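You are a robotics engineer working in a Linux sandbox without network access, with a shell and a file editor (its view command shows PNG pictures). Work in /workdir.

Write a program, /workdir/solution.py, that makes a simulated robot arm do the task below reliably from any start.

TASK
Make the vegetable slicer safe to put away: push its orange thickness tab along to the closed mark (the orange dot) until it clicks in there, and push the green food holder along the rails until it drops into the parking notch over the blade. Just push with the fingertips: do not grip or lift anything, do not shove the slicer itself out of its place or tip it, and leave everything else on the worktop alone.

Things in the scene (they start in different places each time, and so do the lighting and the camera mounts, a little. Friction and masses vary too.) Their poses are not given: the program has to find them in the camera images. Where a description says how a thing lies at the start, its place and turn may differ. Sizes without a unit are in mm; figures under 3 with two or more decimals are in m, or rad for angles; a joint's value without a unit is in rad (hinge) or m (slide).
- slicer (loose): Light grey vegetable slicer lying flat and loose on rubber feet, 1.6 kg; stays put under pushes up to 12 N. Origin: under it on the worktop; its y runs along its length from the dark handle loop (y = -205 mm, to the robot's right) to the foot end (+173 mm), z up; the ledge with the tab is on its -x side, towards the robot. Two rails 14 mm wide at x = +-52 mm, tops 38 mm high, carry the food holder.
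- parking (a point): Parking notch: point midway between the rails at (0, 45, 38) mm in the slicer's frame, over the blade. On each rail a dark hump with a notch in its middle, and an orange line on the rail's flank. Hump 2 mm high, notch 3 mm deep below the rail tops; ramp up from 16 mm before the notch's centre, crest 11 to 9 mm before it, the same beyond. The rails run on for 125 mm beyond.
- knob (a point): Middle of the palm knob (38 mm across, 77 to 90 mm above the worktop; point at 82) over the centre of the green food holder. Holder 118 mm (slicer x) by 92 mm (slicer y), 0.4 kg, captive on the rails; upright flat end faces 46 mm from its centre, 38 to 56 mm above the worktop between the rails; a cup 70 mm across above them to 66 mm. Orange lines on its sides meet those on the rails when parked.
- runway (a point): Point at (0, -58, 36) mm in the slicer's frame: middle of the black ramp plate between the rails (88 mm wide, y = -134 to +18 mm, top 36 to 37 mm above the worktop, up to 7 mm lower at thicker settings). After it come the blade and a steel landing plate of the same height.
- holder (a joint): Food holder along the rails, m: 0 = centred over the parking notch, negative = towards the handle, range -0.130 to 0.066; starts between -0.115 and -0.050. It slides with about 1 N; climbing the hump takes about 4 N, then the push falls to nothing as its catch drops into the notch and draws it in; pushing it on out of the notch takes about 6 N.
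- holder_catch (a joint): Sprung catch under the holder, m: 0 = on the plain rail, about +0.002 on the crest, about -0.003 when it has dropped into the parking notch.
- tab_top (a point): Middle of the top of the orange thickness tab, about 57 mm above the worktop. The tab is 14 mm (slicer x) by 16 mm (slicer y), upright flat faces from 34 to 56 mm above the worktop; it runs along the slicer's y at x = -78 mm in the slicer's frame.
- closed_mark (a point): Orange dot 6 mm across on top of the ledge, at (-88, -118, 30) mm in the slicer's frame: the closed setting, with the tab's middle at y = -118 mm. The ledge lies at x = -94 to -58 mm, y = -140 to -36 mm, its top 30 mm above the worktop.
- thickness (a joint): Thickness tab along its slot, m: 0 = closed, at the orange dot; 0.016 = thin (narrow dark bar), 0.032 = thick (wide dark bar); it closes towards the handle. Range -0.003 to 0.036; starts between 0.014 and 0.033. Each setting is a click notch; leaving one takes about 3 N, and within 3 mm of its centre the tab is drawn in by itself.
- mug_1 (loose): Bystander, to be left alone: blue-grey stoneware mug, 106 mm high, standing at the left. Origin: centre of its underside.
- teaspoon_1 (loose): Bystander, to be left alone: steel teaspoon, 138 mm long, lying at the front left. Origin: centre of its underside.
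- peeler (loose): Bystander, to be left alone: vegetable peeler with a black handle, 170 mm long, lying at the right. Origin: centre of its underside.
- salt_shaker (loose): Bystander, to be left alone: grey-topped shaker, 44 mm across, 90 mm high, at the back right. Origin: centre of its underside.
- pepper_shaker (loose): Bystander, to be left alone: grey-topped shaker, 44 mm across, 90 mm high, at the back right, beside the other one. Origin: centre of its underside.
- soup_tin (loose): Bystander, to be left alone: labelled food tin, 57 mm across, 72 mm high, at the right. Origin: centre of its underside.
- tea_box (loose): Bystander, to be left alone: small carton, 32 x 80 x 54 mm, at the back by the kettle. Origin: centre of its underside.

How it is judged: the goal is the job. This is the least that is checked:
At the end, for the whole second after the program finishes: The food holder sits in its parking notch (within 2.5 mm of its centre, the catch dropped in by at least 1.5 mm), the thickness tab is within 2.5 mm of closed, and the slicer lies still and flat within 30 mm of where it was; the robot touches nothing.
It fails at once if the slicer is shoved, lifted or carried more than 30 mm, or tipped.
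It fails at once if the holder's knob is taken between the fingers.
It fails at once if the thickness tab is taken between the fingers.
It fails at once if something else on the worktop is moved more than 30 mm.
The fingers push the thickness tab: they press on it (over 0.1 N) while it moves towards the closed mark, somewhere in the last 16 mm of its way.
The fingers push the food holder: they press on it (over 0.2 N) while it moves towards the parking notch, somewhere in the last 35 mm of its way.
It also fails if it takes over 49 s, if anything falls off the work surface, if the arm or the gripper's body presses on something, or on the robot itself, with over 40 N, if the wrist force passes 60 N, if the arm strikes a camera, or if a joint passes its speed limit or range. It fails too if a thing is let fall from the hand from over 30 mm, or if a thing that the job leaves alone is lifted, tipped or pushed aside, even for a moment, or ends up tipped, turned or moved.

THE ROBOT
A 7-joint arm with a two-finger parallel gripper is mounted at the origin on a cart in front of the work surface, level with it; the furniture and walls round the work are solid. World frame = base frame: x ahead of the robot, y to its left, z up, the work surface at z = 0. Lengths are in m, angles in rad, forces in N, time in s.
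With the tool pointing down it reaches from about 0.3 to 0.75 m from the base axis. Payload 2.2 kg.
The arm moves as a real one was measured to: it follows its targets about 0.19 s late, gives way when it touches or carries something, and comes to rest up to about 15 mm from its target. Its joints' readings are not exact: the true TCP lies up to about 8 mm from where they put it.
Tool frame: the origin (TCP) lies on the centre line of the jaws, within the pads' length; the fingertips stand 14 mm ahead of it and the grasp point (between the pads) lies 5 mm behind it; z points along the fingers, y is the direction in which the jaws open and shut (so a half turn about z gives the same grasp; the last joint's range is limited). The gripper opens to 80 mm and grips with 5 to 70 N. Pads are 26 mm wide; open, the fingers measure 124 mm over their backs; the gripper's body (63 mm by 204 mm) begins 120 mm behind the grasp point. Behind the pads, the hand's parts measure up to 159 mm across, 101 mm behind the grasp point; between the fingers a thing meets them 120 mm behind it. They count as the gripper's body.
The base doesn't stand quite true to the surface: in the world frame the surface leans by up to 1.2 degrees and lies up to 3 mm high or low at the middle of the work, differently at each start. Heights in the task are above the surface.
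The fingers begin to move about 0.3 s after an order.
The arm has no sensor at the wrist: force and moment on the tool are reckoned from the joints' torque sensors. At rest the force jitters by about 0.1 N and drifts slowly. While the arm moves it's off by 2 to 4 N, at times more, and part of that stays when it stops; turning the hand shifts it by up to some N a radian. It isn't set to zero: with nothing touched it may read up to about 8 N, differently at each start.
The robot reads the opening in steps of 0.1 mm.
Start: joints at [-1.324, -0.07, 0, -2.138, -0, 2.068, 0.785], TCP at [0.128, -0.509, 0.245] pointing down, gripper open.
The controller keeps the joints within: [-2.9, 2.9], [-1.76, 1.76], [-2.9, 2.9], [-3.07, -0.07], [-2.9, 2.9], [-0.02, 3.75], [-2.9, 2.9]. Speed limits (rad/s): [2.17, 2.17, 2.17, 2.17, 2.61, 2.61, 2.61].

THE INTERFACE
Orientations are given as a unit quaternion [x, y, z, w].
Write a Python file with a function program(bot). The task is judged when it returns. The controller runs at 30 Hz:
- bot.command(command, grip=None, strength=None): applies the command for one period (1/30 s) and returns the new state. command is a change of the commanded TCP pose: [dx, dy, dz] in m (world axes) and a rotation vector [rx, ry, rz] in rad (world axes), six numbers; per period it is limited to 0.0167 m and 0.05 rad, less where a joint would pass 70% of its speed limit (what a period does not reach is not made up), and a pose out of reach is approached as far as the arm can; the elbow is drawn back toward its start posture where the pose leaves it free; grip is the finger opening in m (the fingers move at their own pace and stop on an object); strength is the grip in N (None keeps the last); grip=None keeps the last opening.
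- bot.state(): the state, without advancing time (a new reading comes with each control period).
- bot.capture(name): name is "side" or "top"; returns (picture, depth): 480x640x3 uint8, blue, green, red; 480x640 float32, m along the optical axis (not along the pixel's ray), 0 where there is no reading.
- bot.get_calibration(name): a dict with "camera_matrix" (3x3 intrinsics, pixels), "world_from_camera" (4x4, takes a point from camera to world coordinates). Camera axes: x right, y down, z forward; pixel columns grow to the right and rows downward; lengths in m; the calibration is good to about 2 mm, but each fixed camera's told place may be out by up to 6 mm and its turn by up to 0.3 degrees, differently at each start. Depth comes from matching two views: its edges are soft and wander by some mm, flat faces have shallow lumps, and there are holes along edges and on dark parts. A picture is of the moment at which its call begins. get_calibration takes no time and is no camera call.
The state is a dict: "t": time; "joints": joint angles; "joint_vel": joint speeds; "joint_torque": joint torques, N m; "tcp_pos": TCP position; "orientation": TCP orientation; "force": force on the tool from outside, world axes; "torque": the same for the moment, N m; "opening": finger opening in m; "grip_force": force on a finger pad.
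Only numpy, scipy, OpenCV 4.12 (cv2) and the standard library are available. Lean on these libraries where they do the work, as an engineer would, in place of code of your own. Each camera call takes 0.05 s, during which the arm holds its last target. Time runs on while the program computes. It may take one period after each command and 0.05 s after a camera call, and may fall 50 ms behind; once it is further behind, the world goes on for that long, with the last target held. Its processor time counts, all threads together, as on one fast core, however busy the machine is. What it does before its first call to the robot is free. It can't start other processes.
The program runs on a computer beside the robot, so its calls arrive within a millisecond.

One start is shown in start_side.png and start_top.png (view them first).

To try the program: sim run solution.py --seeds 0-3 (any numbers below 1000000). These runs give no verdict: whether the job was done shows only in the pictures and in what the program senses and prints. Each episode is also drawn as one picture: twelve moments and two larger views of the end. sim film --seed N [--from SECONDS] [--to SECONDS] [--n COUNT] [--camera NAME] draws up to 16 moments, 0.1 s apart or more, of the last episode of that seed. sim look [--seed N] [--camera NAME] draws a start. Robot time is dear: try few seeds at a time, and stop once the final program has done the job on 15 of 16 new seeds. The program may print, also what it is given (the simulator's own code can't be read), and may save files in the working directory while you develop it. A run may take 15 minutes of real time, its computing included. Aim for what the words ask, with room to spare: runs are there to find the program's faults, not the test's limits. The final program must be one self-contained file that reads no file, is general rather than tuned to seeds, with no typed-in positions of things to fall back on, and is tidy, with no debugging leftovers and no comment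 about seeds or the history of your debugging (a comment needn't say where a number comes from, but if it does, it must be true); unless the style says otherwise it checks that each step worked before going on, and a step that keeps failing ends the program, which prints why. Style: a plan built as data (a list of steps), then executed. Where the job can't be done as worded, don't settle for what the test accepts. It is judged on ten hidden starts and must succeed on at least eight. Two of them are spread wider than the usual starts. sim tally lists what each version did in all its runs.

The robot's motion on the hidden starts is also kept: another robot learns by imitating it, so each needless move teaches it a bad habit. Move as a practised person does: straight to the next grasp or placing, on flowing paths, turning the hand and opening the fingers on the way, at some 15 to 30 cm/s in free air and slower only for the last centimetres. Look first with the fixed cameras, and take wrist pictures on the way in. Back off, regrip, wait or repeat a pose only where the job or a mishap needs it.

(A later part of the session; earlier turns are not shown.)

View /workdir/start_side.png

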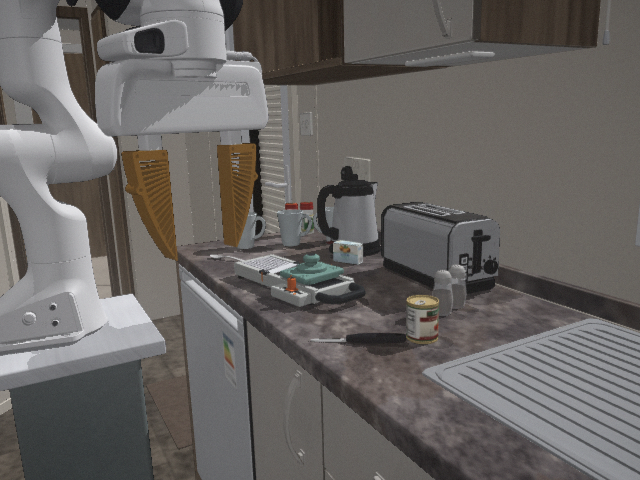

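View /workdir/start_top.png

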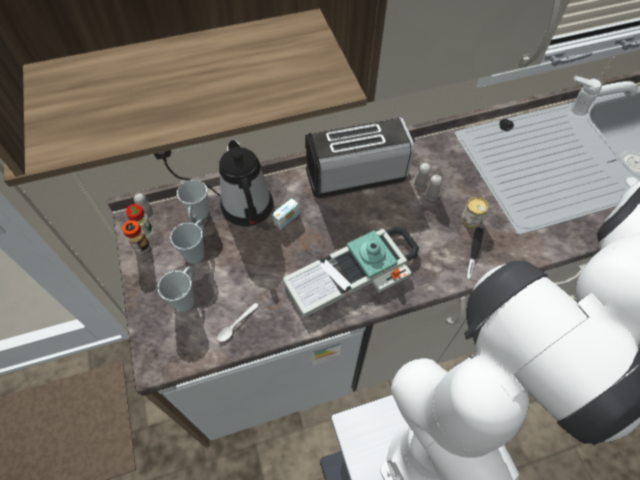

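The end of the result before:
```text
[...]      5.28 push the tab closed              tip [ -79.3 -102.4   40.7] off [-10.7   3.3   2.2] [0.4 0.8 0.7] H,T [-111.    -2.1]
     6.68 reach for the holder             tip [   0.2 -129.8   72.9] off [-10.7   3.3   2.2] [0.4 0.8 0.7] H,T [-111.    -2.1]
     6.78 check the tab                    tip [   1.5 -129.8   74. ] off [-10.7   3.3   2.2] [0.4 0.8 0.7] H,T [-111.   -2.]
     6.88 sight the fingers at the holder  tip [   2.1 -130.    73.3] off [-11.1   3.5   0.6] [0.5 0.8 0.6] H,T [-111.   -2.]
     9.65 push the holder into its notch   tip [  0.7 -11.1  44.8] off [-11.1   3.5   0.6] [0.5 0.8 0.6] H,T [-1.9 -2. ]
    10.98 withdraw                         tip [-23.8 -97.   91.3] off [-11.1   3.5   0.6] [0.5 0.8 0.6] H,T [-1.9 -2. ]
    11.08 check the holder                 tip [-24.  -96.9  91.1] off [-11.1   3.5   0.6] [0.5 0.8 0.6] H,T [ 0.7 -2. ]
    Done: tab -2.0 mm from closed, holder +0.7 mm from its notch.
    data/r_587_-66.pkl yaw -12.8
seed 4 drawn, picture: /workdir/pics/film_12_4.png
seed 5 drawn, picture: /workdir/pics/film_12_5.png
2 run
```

```bash
cd /workdir; cat > lg.py <<'E'
import pickle,sys,numpy as np
np.set_printoptions(precision=1,suppress=True)
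L=pickle.load(open(sys.argv[1],'rb'))['t']
for r in L[::int(sys.argv[4])]:
    if float(sys.argv[2])<r[1]<float(sys.argv[3]): print(r[0][:5],'%.2f'%r[1],*r[2:])
E
python3 lg.py data/r_483_132.pkl 3.1 10.3 2; echo; python3 lg.py data/r_587_-66.pkl 3.3 10 2
```

View /workdir/pics/film_12_5.png

```text
reach 3.16 [-82.  -64.8  78. ] [-99.7 -67.5  87.3] [ 3.3 -2.1 -1.7] [ 0.2  0.7 -2.9]
reach 3.23 [-82.  -64.8  78. ] [-93.3 -64.   83.3] [ 3.9 -2.9 -2. ] [ 1.1 -1.1 -1.7]
reach 3.29 [-82.  -64.8  78. ] [-88.9 -61.8  80. ] [ 4.5 -3.9 -2.1] [-0.   0.2 -0.7]
reach 3.36 [-82.  -64.8  78. ] [-86.2 -61.2  77.7] [ 5.  -4.9 -2. ] [ 0.7 -1.  -1.6]
reach 3.42 [-82.  -64.8  78. ] [-84.8 -62.1  76.3] [ 5.4 -5.8 -1.7] [ 1.4 -2.9 -1.2]
reach 3.49 [-82.  -64.8  78. ] [-83.9 -63.8  75.8] [ 5.7 -6.4 -1.2] [ 0.7 -0.3 -2.1]
reach 3.56 [-82.  -64.8  78. ] [-83.3 -65.5  75.8] [ 6.  -6.6 -0.8] [ 0.7 -0.7 -1.2]
reach 3.62 [-82.  -64.8  78. ] [-82.5 -67.   76.2] [ 6.2 -6.4 -0.3] [ 1.5 -0.6 -1.4]
push  3.79 [-91.9 -58.4  72.1] [-91.1 -61.5  71.5] [ 6.2 -5.9  0. ] [-0.1  0.6 -1. ]
push  3.86 [-89.7 -60.4  71. ] [-90.6 -61.2  71.8] [ 6.  -5.2  0.1] [-0.2  0.5 -1.3]
push  3.92 [-85.9 -64.   67.7] [-90.3 -60.9  71.8] [ 5.7 -4.7  0.2] [ 0.4  0.4 -1.7]
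push  3.99 [-82.5 -67.1  60.3] [-89.7 -61.4  71.9] [ 5.6 -4.4  0.1] [ 0.4 -0.1 -1.4]
push  4.06 [-82.  -67.6  52.4] [-88.5 -62.9  71.4] [ 5.5 -4.2 -0.1] [-0.1  0.4 -0.3]
push  4.12 [-82.  -68.4  46.1] [-86.6 -65.1  69. ] [ 5.6 -4.1 -0.6] [ 1.8 -1.4  1.5]
push  4.19 [-82.  -71.   42.1] [-85.2 -67.1  64.1] [ 5.7 -4.  -1.4] [ 0.6 -1.1 -0.9]
push  4.26 [-82.  -75.7  42. ] [-84.7 -68.6  57.4] [ 5.9 -3.8 -2.2] [-0.1 -1.2 -1.1]
push  4.33 [-82.  -80.3  42. ] [-84.8 -70.1  50.5] [ 6.2 -3.6 -2.8] [ 0.7 -1.2 -1.3]
push  4.39 [-82.  -83.3  42. ] [-85.  -72.4  44.9] [ 6.6 -3.7 -3. ] [ 0.3  1.  -2.2]
push  4.46 [-82.  -85.5  42. ] [-84.9 -75.7  41.2] [ 7.  -3.8 -2.8] [-0.4 -0.  -1.5]
push  4.53 [-82.  -87.6  42. ] [-84.3 -79.5  39.4] [ 7.5 -3.9 -2.3] [-0.  -1.1 -2. ]
push  4.59 [-82.  -89.5  42. ] [-83.3 -83.   38.8] [ 7.9 -3.9 -1.7] [ 0.1  0.4 -1.2]
push  4.66 [-82.  -91.3  42. ] [-82.1 -85.6  39. ] [ 8.1 -3.8 -1. ] [-1.9  2.9  0.6]
push  4.72 [-82.  -93.1  42. ] [-81.6 -85.8  38.9] [ 8.1 -3.8 -0.4] [-1.9  3.4  0.9]
push  4.79 [-82.  -94.8  42. ] [-81.1 -85.8  39.2] [ 8.  -4.2  0.1] [-1.3  1.1  0.3]
push  4.86 [-82.  -96.5  42. ] [-80.4 -86.3  39.7] [ 7.8 -4.9  0.7] [-1.2  3.3  0. ]
push  4.92 [-82.  -98.2  42. ] [-80.1 -86.9  40. ] [ 7.4 -5.9  1.1] [0.1 5.2 0. ]
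push  4.99 [-82.  -99.9  42. ] [-80.1 -87.7  40.1] [ 7.1 -7.2  1.5] [-1.   4.7 -1.8]
push  5.06 [ -82.  -100.9   42. ] [-80.  -89.5  40.5] [ 6.7 -8.6  1.8] [-0.9  4.4 -1.3]
push  5.12 [ -82.  -100.9   42. ] [-79.7 -92.6  41.1] [ 6.3 -9.9  2.1] [-0.5  3.7 -2.1]
push  5.19 [ -82.  -100.9   42. ] [-79.5 -96.6  41.9] [  5.8 -10.9   2.2] [0.5 0.4 0.1]
push  5.26 [ -82.  -100.9   42. ] [ -79.5 -100.3   42.5] [  5.3 -11.2   2.2] [-0.5 -0.6  0.3]
push  5.33 [ -82.  -100.9   42. ] [ -79.5 -104.    43.1] [  4.8 -11.    2.1] [ 0.2  4.2 -0.8]
push  5.39 [ -82.  -100.9   42. ] [ -79.5 -105.3   43.2] [  4.3 -10.2   1.9] [ 0.3  4.  -1.4]
push  5.46 [ -82.  -100.9   42. ] [ -79.5 -105.3   43.1] [ 3.8 -9.3  1.6] [0.9 2.9 0.1]
push  5.53 [ -82.  -100.9   42. ] [ -79.4 -105.3   43.1] [ 3.3 -8.4  1.4] [ 0.6  2.1 -0. ]
reach 5.59 [ -82.  -100.9   42.4] [ -79.4 -105.2   43. ] [ 2.8 -7.5  1.2] [ 0.8  2.3 -0.3]
reach 5.66 [ -81.7 -101.2   45.5] [ -79.4 -105.2   43. ] [ 2.3 -6.6  1. ] [ 0.3  2.3 -0.6]
reach 5.72 [ -80.4 -102.    51.5] [ -79.4 -105.1   43. ] [ 1.8 -5.8  0.9] [ 0.5  2.  -0. ]
reach 5.79 [ -76.5 -103.4   59.8] [ -79.3 -105.2   43.1] [ 1.4 -5.1  1. ] [-0.   2.3 -1.1]
reach 5.86 [ -69.5 -105.2   67.5] [ -79.1 -105.3   44.1] [ 1.1 -4.6  1.4] [ 0.7 -0.7 -1.8]
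reach 5.92 [ -60.5 -107.2   72.9] [ -77.5 -106.1   47.3] [ 1.  -4.2  2. ] [-2.1  0.2 -3.1]
reach 5.99 [ -50.6 -109.2   76.3] [ -73.6 -107.8   53.2] [ 1.1 -3.8  2.8] [-0.5  0.8 -3. ]
reach 6.06 [ -40.2 -111.    78.2] [ -67.  -110.1   60.8] [ 1.2 -3.5  3.4] [-1.5 -1.2 -1.8]
reach 6.12 [ -29.8 -112.9   79.1] [ -58.9 -112.1   69.1] [ 1.3 -3.1  3.8] [-1.6 -0.8 -1.7]
reach 6.19 [ -19.3 -114.6   79.2] [ -50.2 -113.6   77. ] [ 1.4 -2.7  3.9] [-0.5 -0.6 -0.8]
reach 6.26 [  -9.9 -116.1   78.8] [ -40.9 -114.6   83.3] [ 1.5 -2.4  3.5] [-1.3 -0.8  0.5]
reach 6.33 [  -3.7 -117.1   78.3] [ -31.3 -115.1   87.4] [ 1.7 -2.1  2.9] [-1.1 -2.9 -0.3]
reach 6.39 [  -0.5 -117.7   78. ] [ -21.8 -115.3   89. ] [ 1.9 -1.9  1.8] [-0.5 -0.9 -1. ]
reach 6.46 [  -0.  -117.7   78. ] [ -13.5 -115.5   88.3] [ 2.1 -1.8  0.4] [ 1.5 -0.2 -0.9]
reach 6.53 [  -0.  -117.7   78. ] [  -7.2 -115.6   85.8] [ 2.2 -1.9 -1.1] [1.1 0.4 1. ]
reach 6.59 [  -0.  -117.7   78. ] [  -3.3 -115.9   82.4] [ 2.1 -2.1 -2.4] [ 0.1 -1.6  0. ]
reach 6.66 [  -0.  -117.7   78. ] [  -1.6 -116.3   78.9] [ 2.  -2.3 -3. ] [ 0.2 -0.9 -0.9]
reach 6.72 [  -0.  -117.7   78. ] [  -1.2 -116.7   75.9] [ 2.  -2.5 -3. ] [ 0.9 -1.5 -1.4]
reach 6.79 [  -0.  -117.7   78. ] [  -1.3 -117.4   73.9] [ 2.1 -2.7 -2.5] [ 0.1 -1.  -0.9]
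reach 6.86 [  -0.  -117.7   78. ] [  -1.3 -118.    72.9] [ 2.2 -2.7 -1.6] [ 0.4 -1.  -1.3]
reach 6.92 [  -0.  -117.7   78. ] [  -1.1 -118.7   72.9] [ 2.5 -2.6 -0.6] [ 0.  -1.6 -1. ]
push  7.19 [   2.7 -114.9   76.6] [   4.3 -117.    74.1] [ 2.7 -2.4  0.4] [ 1.2 -1.6 -1.2]
push  7.26 [   1.9 -114.4   73.6] [   4.5 -117.    74.3] [ 2.4 -2.   1. ] [ 1.1 -1.3 -0.8]
push  7.33 [   0.7 -113.6   67.6] [   4.5 -116.9   74.2] [ 2.  -1.6  1.4] [ 1.6 -1.3 -0.9]
push  7.39 [   0.  -113.2   58.9] [   4.4 -116.8   74. ] [ 1.6 -1.2  1.6] [ 1.7 -1.1 -0.5]
push  7.46 [   0.  -113.    51.6] [   3.8 -116.4   72.6] [ 1.3 -0.9  1.5] [ 0.4 -1.2 -1.2]
push  7.53 [   0.  -111.5   46.1] [   2.1 -115.3   69. ] [ 1.  -0.6  1.1] [ 0.4 -1.1 -1. ]
push  7.59 [  -0.  -107.4   44.5] [   0.5 -114.    63.4] [ 0.9 -0.4  0.4] [-0.4 -0.2 -1.3]
push  7.66 [  -0.  -102.7   44.5] [  -0.6 -112.4   56.9] [ 1.  -0.3 -0.3] [ 0.7 -1.4 -2.5]
push  7.72 [ -0.  -98.1  44.5] [  -1.4 -109.8   50.7] [ 1.1 -0.1 -0.8] [ 1.1 -0.7 -2.9]
push  7.79 [ -0.  -93.4  44.5] [  -1.6 -106.1   46.1] [ 1.4 -0.  -1. ] [ 0.8 -1.5 -2.3]
push  7.86 [  0.  -88.7  44.5] [  -1.2 -101.7   43.4] [ 1.7  0.  -0.7] [ 1.4 -0.9 -1.2]
push  7.92 [  0.  -84.1  44.5] [ -0.4 -98.2  42.5] [ 1.8  0.  -0.3] [-1.6 -2.6  1.2]
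push  7.99 [ -0.  -79.4  44.5] [  0.5 -96.1  42.4] [1.8 0.2 0.1] [-0.2 -3.9  0.1]
push  8.06 [  0.  -74.7  44.5] [  1.  -93.9  42.4] [1.8 0.8 0.4] [-1.3 -5.3 -0.3]
push  8.12 [  0.  -70.1  44.5] [  1.3 -91.2  42.4] [1.6 1.7 0.7] [-2.2 -6.4 -0.6]
push  8.19 [  0.  -65.4  44.5] [  1.4 -87.7  42.5] [1.4 2.9 1.1] [-0.1 -5.5 -0.3]
push  8.26 [ -0.  -60.7  44.5] [  1.3 -83.6  42.5] [1.2 4.3 1.4] [-1.6 -6.1  0.2]
push  8.32 [ -0.  -56.1  44.5] [  1.3 -79.   42.5] [1.  5.7 1.7] [-2.3 -5.9 -0.7]
push  8.39 [ -0.  -51.5  44.5] [  1.4 -73.9  42.5] [0.8 7.1 2. ] [-0.6 -7.  -0.1]
push  8.46 [ -0.  -47.   44.5] [  1.5 -68.4  42.6] [0.5 8.4 2.3] [-2.4 -6.6 -1.4]
push  8.53 [  0.  -42.6  44.5] [  1.6 -62.8  42.8] [0.3 9.6 2.6] [-1.7 -6.8 -1.8]
push  8.59 [ -0.  -38.4  44.5] [  1.8 -57.1  43. ] [ 0.1 10.7  2.9] [-1.4 -7.3 -0.8]
push  8.66 [ -0.  -34.4  44.5] [  1.9 -51.6  43.3] [-0.2 11.6  3.1] [-0.7 -8.1 -1.1]
push  8.72 [ -0.  -31.2  44.5] [  2.1 -46.1  43.7] [-0.5 12.3  3.3] [-1.3 -7.3 -1.1]
push  8.79 [ -0.  -28.8  44.5] [  2.2 -40.9  44. ] [-0.9 12.8  3.4] [-0.8 -5.8 -1.3]
push  8.86 [  0.  -26.6  44.5] [  2.3 -36.2  44.3] [-1.3 13.2  3.5] [-0.4 -6.1 -1.2]
push  8.93 [ -0.  -24.7  44.5] [  2.3 -32.   44.6] [-1.7 13.3  3.5] [-2.1 -5.9 -0.9]
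push  8.99 [ -0.  -22.8  44.5] [  2.2 -28.4  44.9] [-2.1 13.3  3.5] [ 1.1 -3.8 -2.2]
push  9.06 [ -0.  -21.   44.5] [  2.2 -25.4  45. ] [-2.5 13.1  3.4] [ 0.5 -4.6 -1. ]
push  9.12 [ -0.  -19.2  44.5] [  2.1 -23.2  45.2] [-2.9 12.8  3.3] [ 0.6 -8.1 -0.3]
push  9.19 [ -0.  -17.5  44.5] [  2.  -22.9  45.6] [-3.3 12.5  3.1] [ 1.  -4.6 -0. ]
push  9.26 [ -0.  -15.8  44.5] [  1.9 -22.   45.8] [-3.7 12.6  2.9] [ 0.7 -6.9 -0.7]
push  9.32 [ -0.  -14.1  44.5] [  1.9 -21.2  45.9] [-4.1 12.8  2.6] [ 0.2 -8.2 -0.7]
push  9.39 [  0.  -12.4  44.5] [  1.9 -20.6  46. ] [-4.4 13.3  2.4] [ 0.9 -8.1 -0.7]
push  9.46 [  0.  -11.   44.5] [  1.9 -19.7  45.9] [-4.8 13.9  2.1] [ 0.7 -9.8  0.9]
push  9.53 [  0.  -10.8  44.5] [  1.8 -18.3  45.9] [-5.1 14.7  1.8] [ 1.3 -7.7 -0.2]
push  9.59 [  0.  -10.8  44.5] [  1.8 -16.6  45.9] [-5.5 15.5  1.5] [ 0.6 -9.  -0.1]
push  9.66 [  0.  -10.8  44.5] [  1.8 -14.2  45.8] [-5.9 16.3  1.3] [ 3.5 -5.4  1.2]
push  9.72 [  0.  -10.8  44.5] [  1.2 -10.1  45.3] [-6.2 16.6  1. ] [ 0.5 -3.  -1.4]
push  9.79 [  0.  -10.8  44.5] [ 1.1 -6.8 45.1] [-6.4 16.1  0.8] [ 2.1 -7.1  0.2]
push  9.86 [  0.  -10.8  44.5] [ 1.1 -6.1 45.3] [-6.7 15.2  0.7] [ 2.2 -6.4  0. ]
push  9.93 [  0.  -10.8  44.5] [ 0.7 -5.8 45.3] [-6.9 14.3  0.6] [ 2.3 -4.1  0.5]
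push  9.99 [  0.  -10.8  44.5] [ 0.6 -5.7 45.3] [-7.  13.3  0.4] [ 2.5 -4.5  0.4]
withd 10.06 [  0.  -11.6  45.8] [ 0.5 -5.8 45.3] [-7.1 12.3  0.2] [ 1.9 -3.   0. ]
withd 10.12 [ -0.4 -14.8  49.1] [ 0.2 -6.  45.2] [-7.2 11.3  0.1] [ 0.8 -2.9  0.4]
withd 10.19 [ -1.6 -21.   53.7] [-0.3 -6.4 45.1] [-7.2 10.3  0.1] [1.  0.  0.1]
withd 10.26 [ -3.5 -30.   59.4] [-1.1 -7.5 45.1] [-7.2  9.4  0.3] [-1.  -0.3 -0.9]

reach 3.32 [-82.  -59.7  78. ] [-80.1 -63.8  77.5] [ 8.7 -3.5  0.2] [-0.5 -6.5 -0.5]
push  3.48 [-91.8 -57.2  79.2] [-89.7 -59.7  80.2] [ 8.2 -2.8  0.3] [ 0.9 -6.3 -2.4]
push  3.55 [-89.4 -59.7  76.1] [-89.7 -59.1  80.2] [ 7.7 -2.2  0.3] [ 0.2 -6.5 -2.2]
push  3.62 [-85.8 -63.2  70.2] [-89.8 -59.   80. ] [ 7.2 -1.7  0.2] [ 0.1 -6.5 -1.3]
push  3.68 [-82.7 -66.2  61.7] [-89.7 -59.6  79.1] [ 6.9 -1.5 -0. ] [ 0.5 -5.8  0.1]
push  3.75 [-82.  -67.   53.6] [-88.6 -61.3  76.9] [ 6.9 -1.5 -0.4] [-1.4 -7.2  0.3]
push  3.82 [-82.  -67.5  47.1] [-86.8 -63.8  72.5] [ 7.  -1.5 -1. ] [ 0.7 -6.   0.4]
push  3.88 [-82.  -69.7  42.4] [-85.5 -66.1  65.8] [ 7.1 -1.4 -1.7] [-0.5 -5.2  1.4]
push  3.95 [-82.  -74.2  42. ] [-84.9 -67.9  57.8] [ 7.3 -1.2 -2.4] [-1.3 -6.3 -0.2]
push  4.02 [-82.  -78.9  42. ] [-84.8 -69.5  49.9] [ 7.6 -1.  -2.8] [ 0.8 -4.8 -0.1]
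push  4.08 [-82.  -82.4  42. ] [-84.9 -71.6  43.6] [ 8.  -1.  -2.8] [ 1.2 -5.2 -1.2]
push  4.15 [-82.  -84.7  42. ] [-84.6 -74.7  39.6] [ 8.4 -1.  -2.3] [ 1.1 -5.4 -2.1]
push  4.22 [-82.  -86.8  42. ] [-83.9 -78.   38. ] [ 8.8 -1.1 -1.4] [ 0.1 -4.5  0.2]
push  4.28 [-82.  -88.7  42. ] [-82.5 -80.9  38.3] [ 9.1 -1.2 -0.5] [-0.3 -5.4 -0.8]
push  4.35 [-82.  -90.6  42. ] [-81.2 -82.9  39.1] [ 9.1 -1.4  0.2] [-0.9 -1.4  1.4]
push  4.42 [-82.  -92.3  42. ] [-80.3 -83.2  39.6] [ 8.9 -1.7  0.7] [ 0.4 -2.4  1.9]
push  4.48 [-82.  -94.1  42. ] [-79.5 -83.7  40.1] [ 8.6 -2.4  1.2] [-0.6  0.1  1.5]
push  4.55 [-82.  -95.8  42. ] [-79.1 -84.2  40.3] [ 8.1 -3.4  1.5] [-0.4 -1.3  1.3]
push  4.62 [-82.  -97.5  42. ] [-79.1 -85.   40.3] [ 7.5 -4.7  1.9] [-0.1 -1.2  1.8]
push  4.68 [-82.  -99.2  42. ] [-79.1 -86.7  40.3] [ 7.  -6.1  2.2] [-0.  -0.9  1. ]
push  4.75 [ -82.  -100.6   42. ] [-79.2 -90.   40.3] [ 6.4 -7.5  2.5] [-1.2 -1.4  0.7]
push  4.82 [ -82.  -100.9   42. ] [-79.3 -94.3  40.4] [ 5.9 -8.5  2.9] [-0.1 -1.4 -0.2]
push  4.88 [ -82.  -100.9   42. ] [-79.3 -99.1  40.5] [ 5.3 -9.   3.2] [-1.3 -2.8 -0.9]
push  4.95 [ -82.  -100.9   42. ] [ -79.2 -102.1   40.7] [ 4.8 -8.8  3.5] [-0.9 -0.2  1. ]
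push  5.02 [ -82.  -100.9   42. ] [ -79.3 -102.5   40.7] [ 4.3 -8.3  3.7] [ 0.  -0.7  1.5]
push  5.08 [ -82.  -100.9   42. ] [ -79.3 -102.6   40.6] [ 3.7 -7.8  4. ] [0.  0.2 1.7]
push  5.15 [ -82.  -100.9   42. ] [ -79.3 -102.4   40.6] [ 3.2 -7.5  4.3] [ 0.3 -0.5  1.6]
push  5.22 [ -82.  -100.9   42. ] [ -79.3 -102.5   40.6] [ 2.6 -7.1  4.5] [ 0.1 -0.7  1.7]
push  5.28 [ -82.  -100.9   42. ] [ -79.3 -102.4   40.7] [ 2.1 -6.8  4.8] [ 0.4 -1.   1.4]
reach 5.35 [ -81.9 -100.9   43.6] [ -79.3 -102.4   40.7] [ 1.5 -6.5  5.1] [ 0.6 -1.2  1. ]
reach 5.42 [ -81.2 -101.2   48.2] [ -79.2 -102.4   40.8] [ 1.  -6.2  5.3] [ 0.9 -1.1  0.2]
reach 5.48 [ -78.8 -102.2   55.5] [ -78.9 -102.6   41.3] [ 0.5 -5.9  5.7] [ 1.2 -4.2 -1.2]
reach 5.55 [ -73.3 -104.3   63.9] [ -78.2 -103.3   43.1] [ 0.1 -5.6  6.2] [ 1.8 -3.7 -1.8]
reach 5.62 [ -65.3 -107.3   70.3] [ -77.3 -105.    46.9] [-0.2 -5.4  6.7] [-0.1 -5.7 -2.6]
reach 5.68 [ -56.2 -110.7   74.6] [ -74.9 -108.1   53.2] [-0.4 -5.   7.2] [ 0.8 -4.8 -0.6]
reach 5.75 [ -46.4 -114.2   77.2] [ -70.3 -112.    61.4] [-0.4 -4.6  7.6] [ 0.1 -5.8 -1.6]
reach 5.82 [ -36.5 -117.8   78.6] [ -63.6 -116.    69.9] [-0.3 -4.   7.7] [ 0.1 -5.1  0.8]
reach 5.88 [ -26.5 -121.5   79.2] [ -56.1 -119.7   78.1] [-0.2 -3.3  7.5] [ 0.2 -4.9  0. ]
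reach 5.95 [ -16.5 -125.1   79.1] [ -48.3 -123.    85.1] [ 0.  -2.6  6.9] [ 0.9 -5.   1.2]
reach 6.02 [  -8.1 -128.1   78.7] [ -40.  -125.8   90. ] [ 0.3 -2.   6.1] [-1.  -4.5 -0.6]
reach 6.08 [  -2.7 -130.1   78.3] [ -31.3 -128.3   92.5] [ 0.8 -1.3  4.9] [-0.8 -5.2 -1.1]
reach 6.15 [  -0.3 -130.9   78. ] [ -22.7 -130.5   92.6] [ 1.3 -0.6  3.3] [ 0.2 -6.2  0.8]
reach 6.22 [   0. -131.   78.] [ -15.2 -132.2   90.7] [2.  0.1 1.4] [ 1.5 -6.8 -0.2]
reach 6.28 [   0. -131.   78.] [  -9.4 -133.2   87.4] [ 2.6  1.  -0.5] [ 0.4 -7.   0. ]
reach 6.35 [   0. -131.   78.] [  -5.5 -133.4   83.2] [ 3.2  1.8 -2.1] [ 1.6 -6.2 -0.3]
reach 6.42 [   0. -131.   78.] [  -3.5 -132.9   79.2] [ 3.6  2.5 -2.9] [-0.6 -4.1 -0.2]
reach 6.48 [   0. -131.   78.] [  -2.3 -132.    76. ] [ 3.9  2.9 -2.9] [ 3.  -5.7 -0.5]
reach 6.55 [   0. -131.   78.] [  -1.5 -131.1   73.9] [ 4.2  3.1 -2.4] [ 0.  -6.5 -0.4]
reach 6.62 [   0. -131.   78.] [  -0.7 -130.3   72.9] [ 4.4  3.1 -1.5] [ 0.6 -6.7 -2.1]
reach 6.68 [   0. -131.   78.] [   0.2 -129.8   72.9] [ 4.5  2.9 -0.4] [ 2.  -6.9 -0.5]
push  6.95 [  -0.3 -130.9   74.8] [   2.3 -130.2   73.7] [4.2 2.7 0.3] [ 0.4 -4.8 -1.5]
push  7.02 [  -0.2 -131.    70.1] [   2.4 -130.4   73.8] [3.6 2.6 0.8] [-0.5 -5.4 -2.1]
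push  7.08 [  -0.  -131.1   62.4] [   2.3 -130.7   73.6] [3.1 2.5 1.2] [-0.3 -6.  -1.5]
push  7.15 [   0.  -131.1   54.2] [   1.9 -130.9   72.6] [2.7 2.5 1.2] [ 0.3 -6.8 -1.1]
push  7.22 [   0.  -130.3   48. ] [   0.6 -131.    69.8] [2.5 2.5 0.9] [ 0.3 -6.4  0.3]
push  7.28 [   0.  -127.2   44.5] [  -1.1 -130.8   64.9] [2.4 2.5 0.4] [-0.  -5.9 -2.1]
push  7.35 [  -0.  -122.5   44.5] [  -2.  -130.3   58.7] [ 2.6  2.5 -0.2] [ 0.4 -6.  -1.2]
push  7.42 [   0.  -117.8   44.5] [  -2.4 -128.8   52.5] [ 3.   2.6 -0.7] [-0.6 -5.3 -0.5]
push  7.48 [   0.  -113.2   44.5] [  -2.6 -126.    47.3] [ 3.4  2.8 -0.9] [ 1.6 -5.3 -1.2]
push  7.55 [  -0.  -108.5   44.5] [  -2.5 -122.1   43.9] [ 3.8  2.9 -0.8] [ 0.8 -6.3 -1.5]
push  7.62 [  -0.  -103.8   44.5] [  -2.1 -118.6   42.9] [ 4.2  3.  -0.4] [-0.9 -9.1  0.1]
push  7.68 [  0.  -99.2  44.5] [  -1.9 -116.1   42.8] [ 4.5  3.4 -0. ] [ -1.6 -10.6   1.2]
push  7.75 [ -0.  -94.5  44.5] [  -1.6 -113.5   42.8] [4.8 4.  0.3] [ -1.7 -10.7   2.1]
push  7.82 [ -0.  -89.8  44.5] [  -1.4 -110.4   42.7] [5.  4.8 0.6] [ -1.8 -10.4  -0.1]
push  7.88 [  0.  -85.2  44.5] [  -1.1 -106.6   42.7] [5.2 5.9 0.9] [ -1.8 -10.7   2.3]
push  7.95 [ -0.  -80.5  44.5] [  -0.7 -102.3   42.7] [5.4 7.2 1.1] [-2.6 -9.9  1.5]
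push  8.02 [ -0.  -75.8  44.5] [ -0.4 -97.5  42.7] [5.5 8.4 1.4] [ -1.2 -11.1   2.5]
push  8.08 [ -0.  -71.2  44.5] [ -0.  -92.2  42.8] [5.5 9.6 1.7] [ -1.9 -10.6   2.8]
push  8.15 [  0.  -66.5  44.5] [  0.3 -86.8  42.8] [ 5.5 10.7  2. ] [ -0.9 -11.1   2.8]
push  8.22 [  0.  -61.9  44.5] [  0.6 -81.1  42.9] [ 5.4 11.7  2.2] [ -1.6 -13.    0.2]
push  8.28 [ -0.  -57.3  44.5] [  0.8 -75.4  42.9] [ 5.3 12.5  2.5] [ -1.5 -12.4   0.5]
push  8.35 [  0.  -52.8  44.5] [  1.  -69.7  43. ] [ 5.2 13.2  2.7] [ -0.4 -11.8   1.9]
push  8.42 [ -0.  -48.3  44.5] [  1.1 -64.2  43.1] [ 5.  13.7  2.9] [ -0.7 -11.5   2. ]
push  8.48 [ -0.  -44.   44.5] [  1.2 -58.8  43.1] [ 4.8 14.   3.2] [ -0.8 -11.6   1.1]
push  8.55 [ -0.  -39.8  44.5] [  1.2 -53.5  43.1] [ 4.6 14.3  3.4] [ -0.8 -10.8   1.3]
push  8.62 [ -0.  -35.7  44.5] [  1.2 -48.4  43.1] [ 4.5 14.4  3.6] [ -1.4 -11.7   0.8]
push  8.68 [  0.  -32.1  44.5] [  1.1 -43.6  43.1] [ 4.3 14.4  3.8] [  0.4 -12.1   0.5]
push  8.75 [ -0.  -29.6  44.5] [  1.  -39.1  43.2] [ 4.1 14.3  4. ] [ -0.8 -11.2   0.1]
push  8.82 [  0.  -27.4  44.5] [  1.  -34.9  43.3] [ 3.9 14.2  4.3] [ -0.6 -11.    0.9]
push  8.88 [ -0.  -25.4  44.5] [  1.  -31.2  43.3] [ 3.7 13.9  4.5] [  1.  -10.4  -0.7]
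push  8.95 [ -0.  -23.4  44.5] [  1.  -28.   43.4] [ 3.5 13.6  4.7] [-0.  -9.5 -1.4]
push  9.02 [ -0.  -21.6  44.5] [  1.  -25.7  43.6] [ 3.4 13.2  4.9] [ -0.6 -13.2   0.1]
push  9.08 [ -0.  -19.8  44.5] [  1.1 -25.5  43.8] [ 3.2 12.9  5.1] [ 0.3 -9.6  0.3]
push  9.15 [ -0.  -18.1  44.5] [  1.1 -24.7  43.8] [ 2.9 13.   5.2] [ 0.6 -9.9  1.7]
push  9.22 [ -0.  -16.4  44.5] [  1.1 -24.   44. ] [ 2.7 13.3  5.3] [  1.1 -11.4   0.7]
push  9.28 [ -0.  -14.7  44.5] [  1.2 -23.2  44.1] [ 2.5 13.8  5.4] [  0.6 -12.5   1.8]
push  9.35 [ -0.  -13.   44.5] [  1.2 -22.5  44.3] [ 2.3 14.5  5.5] [  1.  -13.4   2. ]
push  9.42 [  0.  -11.3  44.5] [  1.2 -21.5  44.4] [ 2.1 15.4  5.5] [  0.5 -12.2   0.4]
push  9.48 [ -0.  -10.8  44.5] [  1.1 -19.4  44.5] [ 1.8 16.3  5.5] [  0.8 -15.8   0.8]
push  9.55 [ -0.  -10.8  44.5] [  1.1 -17.7  44.8] [ 1.6 17.3  5.5] [  0.6 -10.3  -0.6]
push  9.62 [ -0.  -10.8  44.5] [  1.  -14.   44.8] [ 1.4 18.1  5.4] [ 2.2 -6.8  0.7]
withd 9.68 [  0.  -11.   44.8] [ 0.7 -9.3 44.9] [ 1.2 18.2  5.4] [  2.3 -10.1   0.3]
withd 9.75 [ -0.1 -13.4  46.8] [ 0.7 -6.9 45.1] [ 1.1 17.6  5.3] [  1.5 -12.2   0.2]
withd 9.82 [ -0.7 -18.5  50.3] [ 0.8 -6.7 45.3] [ 0.9 16.7  5.2] [ 0.7 -8.1 -0.3]
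withd 9.88 [ -2.  -26.4  55.1] [ 1.  -6.8 45.8] [ 0.8 15.8  5.2] [ 0.2 -7.2 -1. ]
withd 9.95 [ -4.1 -36.7  60.8] [ 1.6 -7.2 47. ] [ 0.6 14.8  5.3] [ 1.4 -5.4 -2.3]
```

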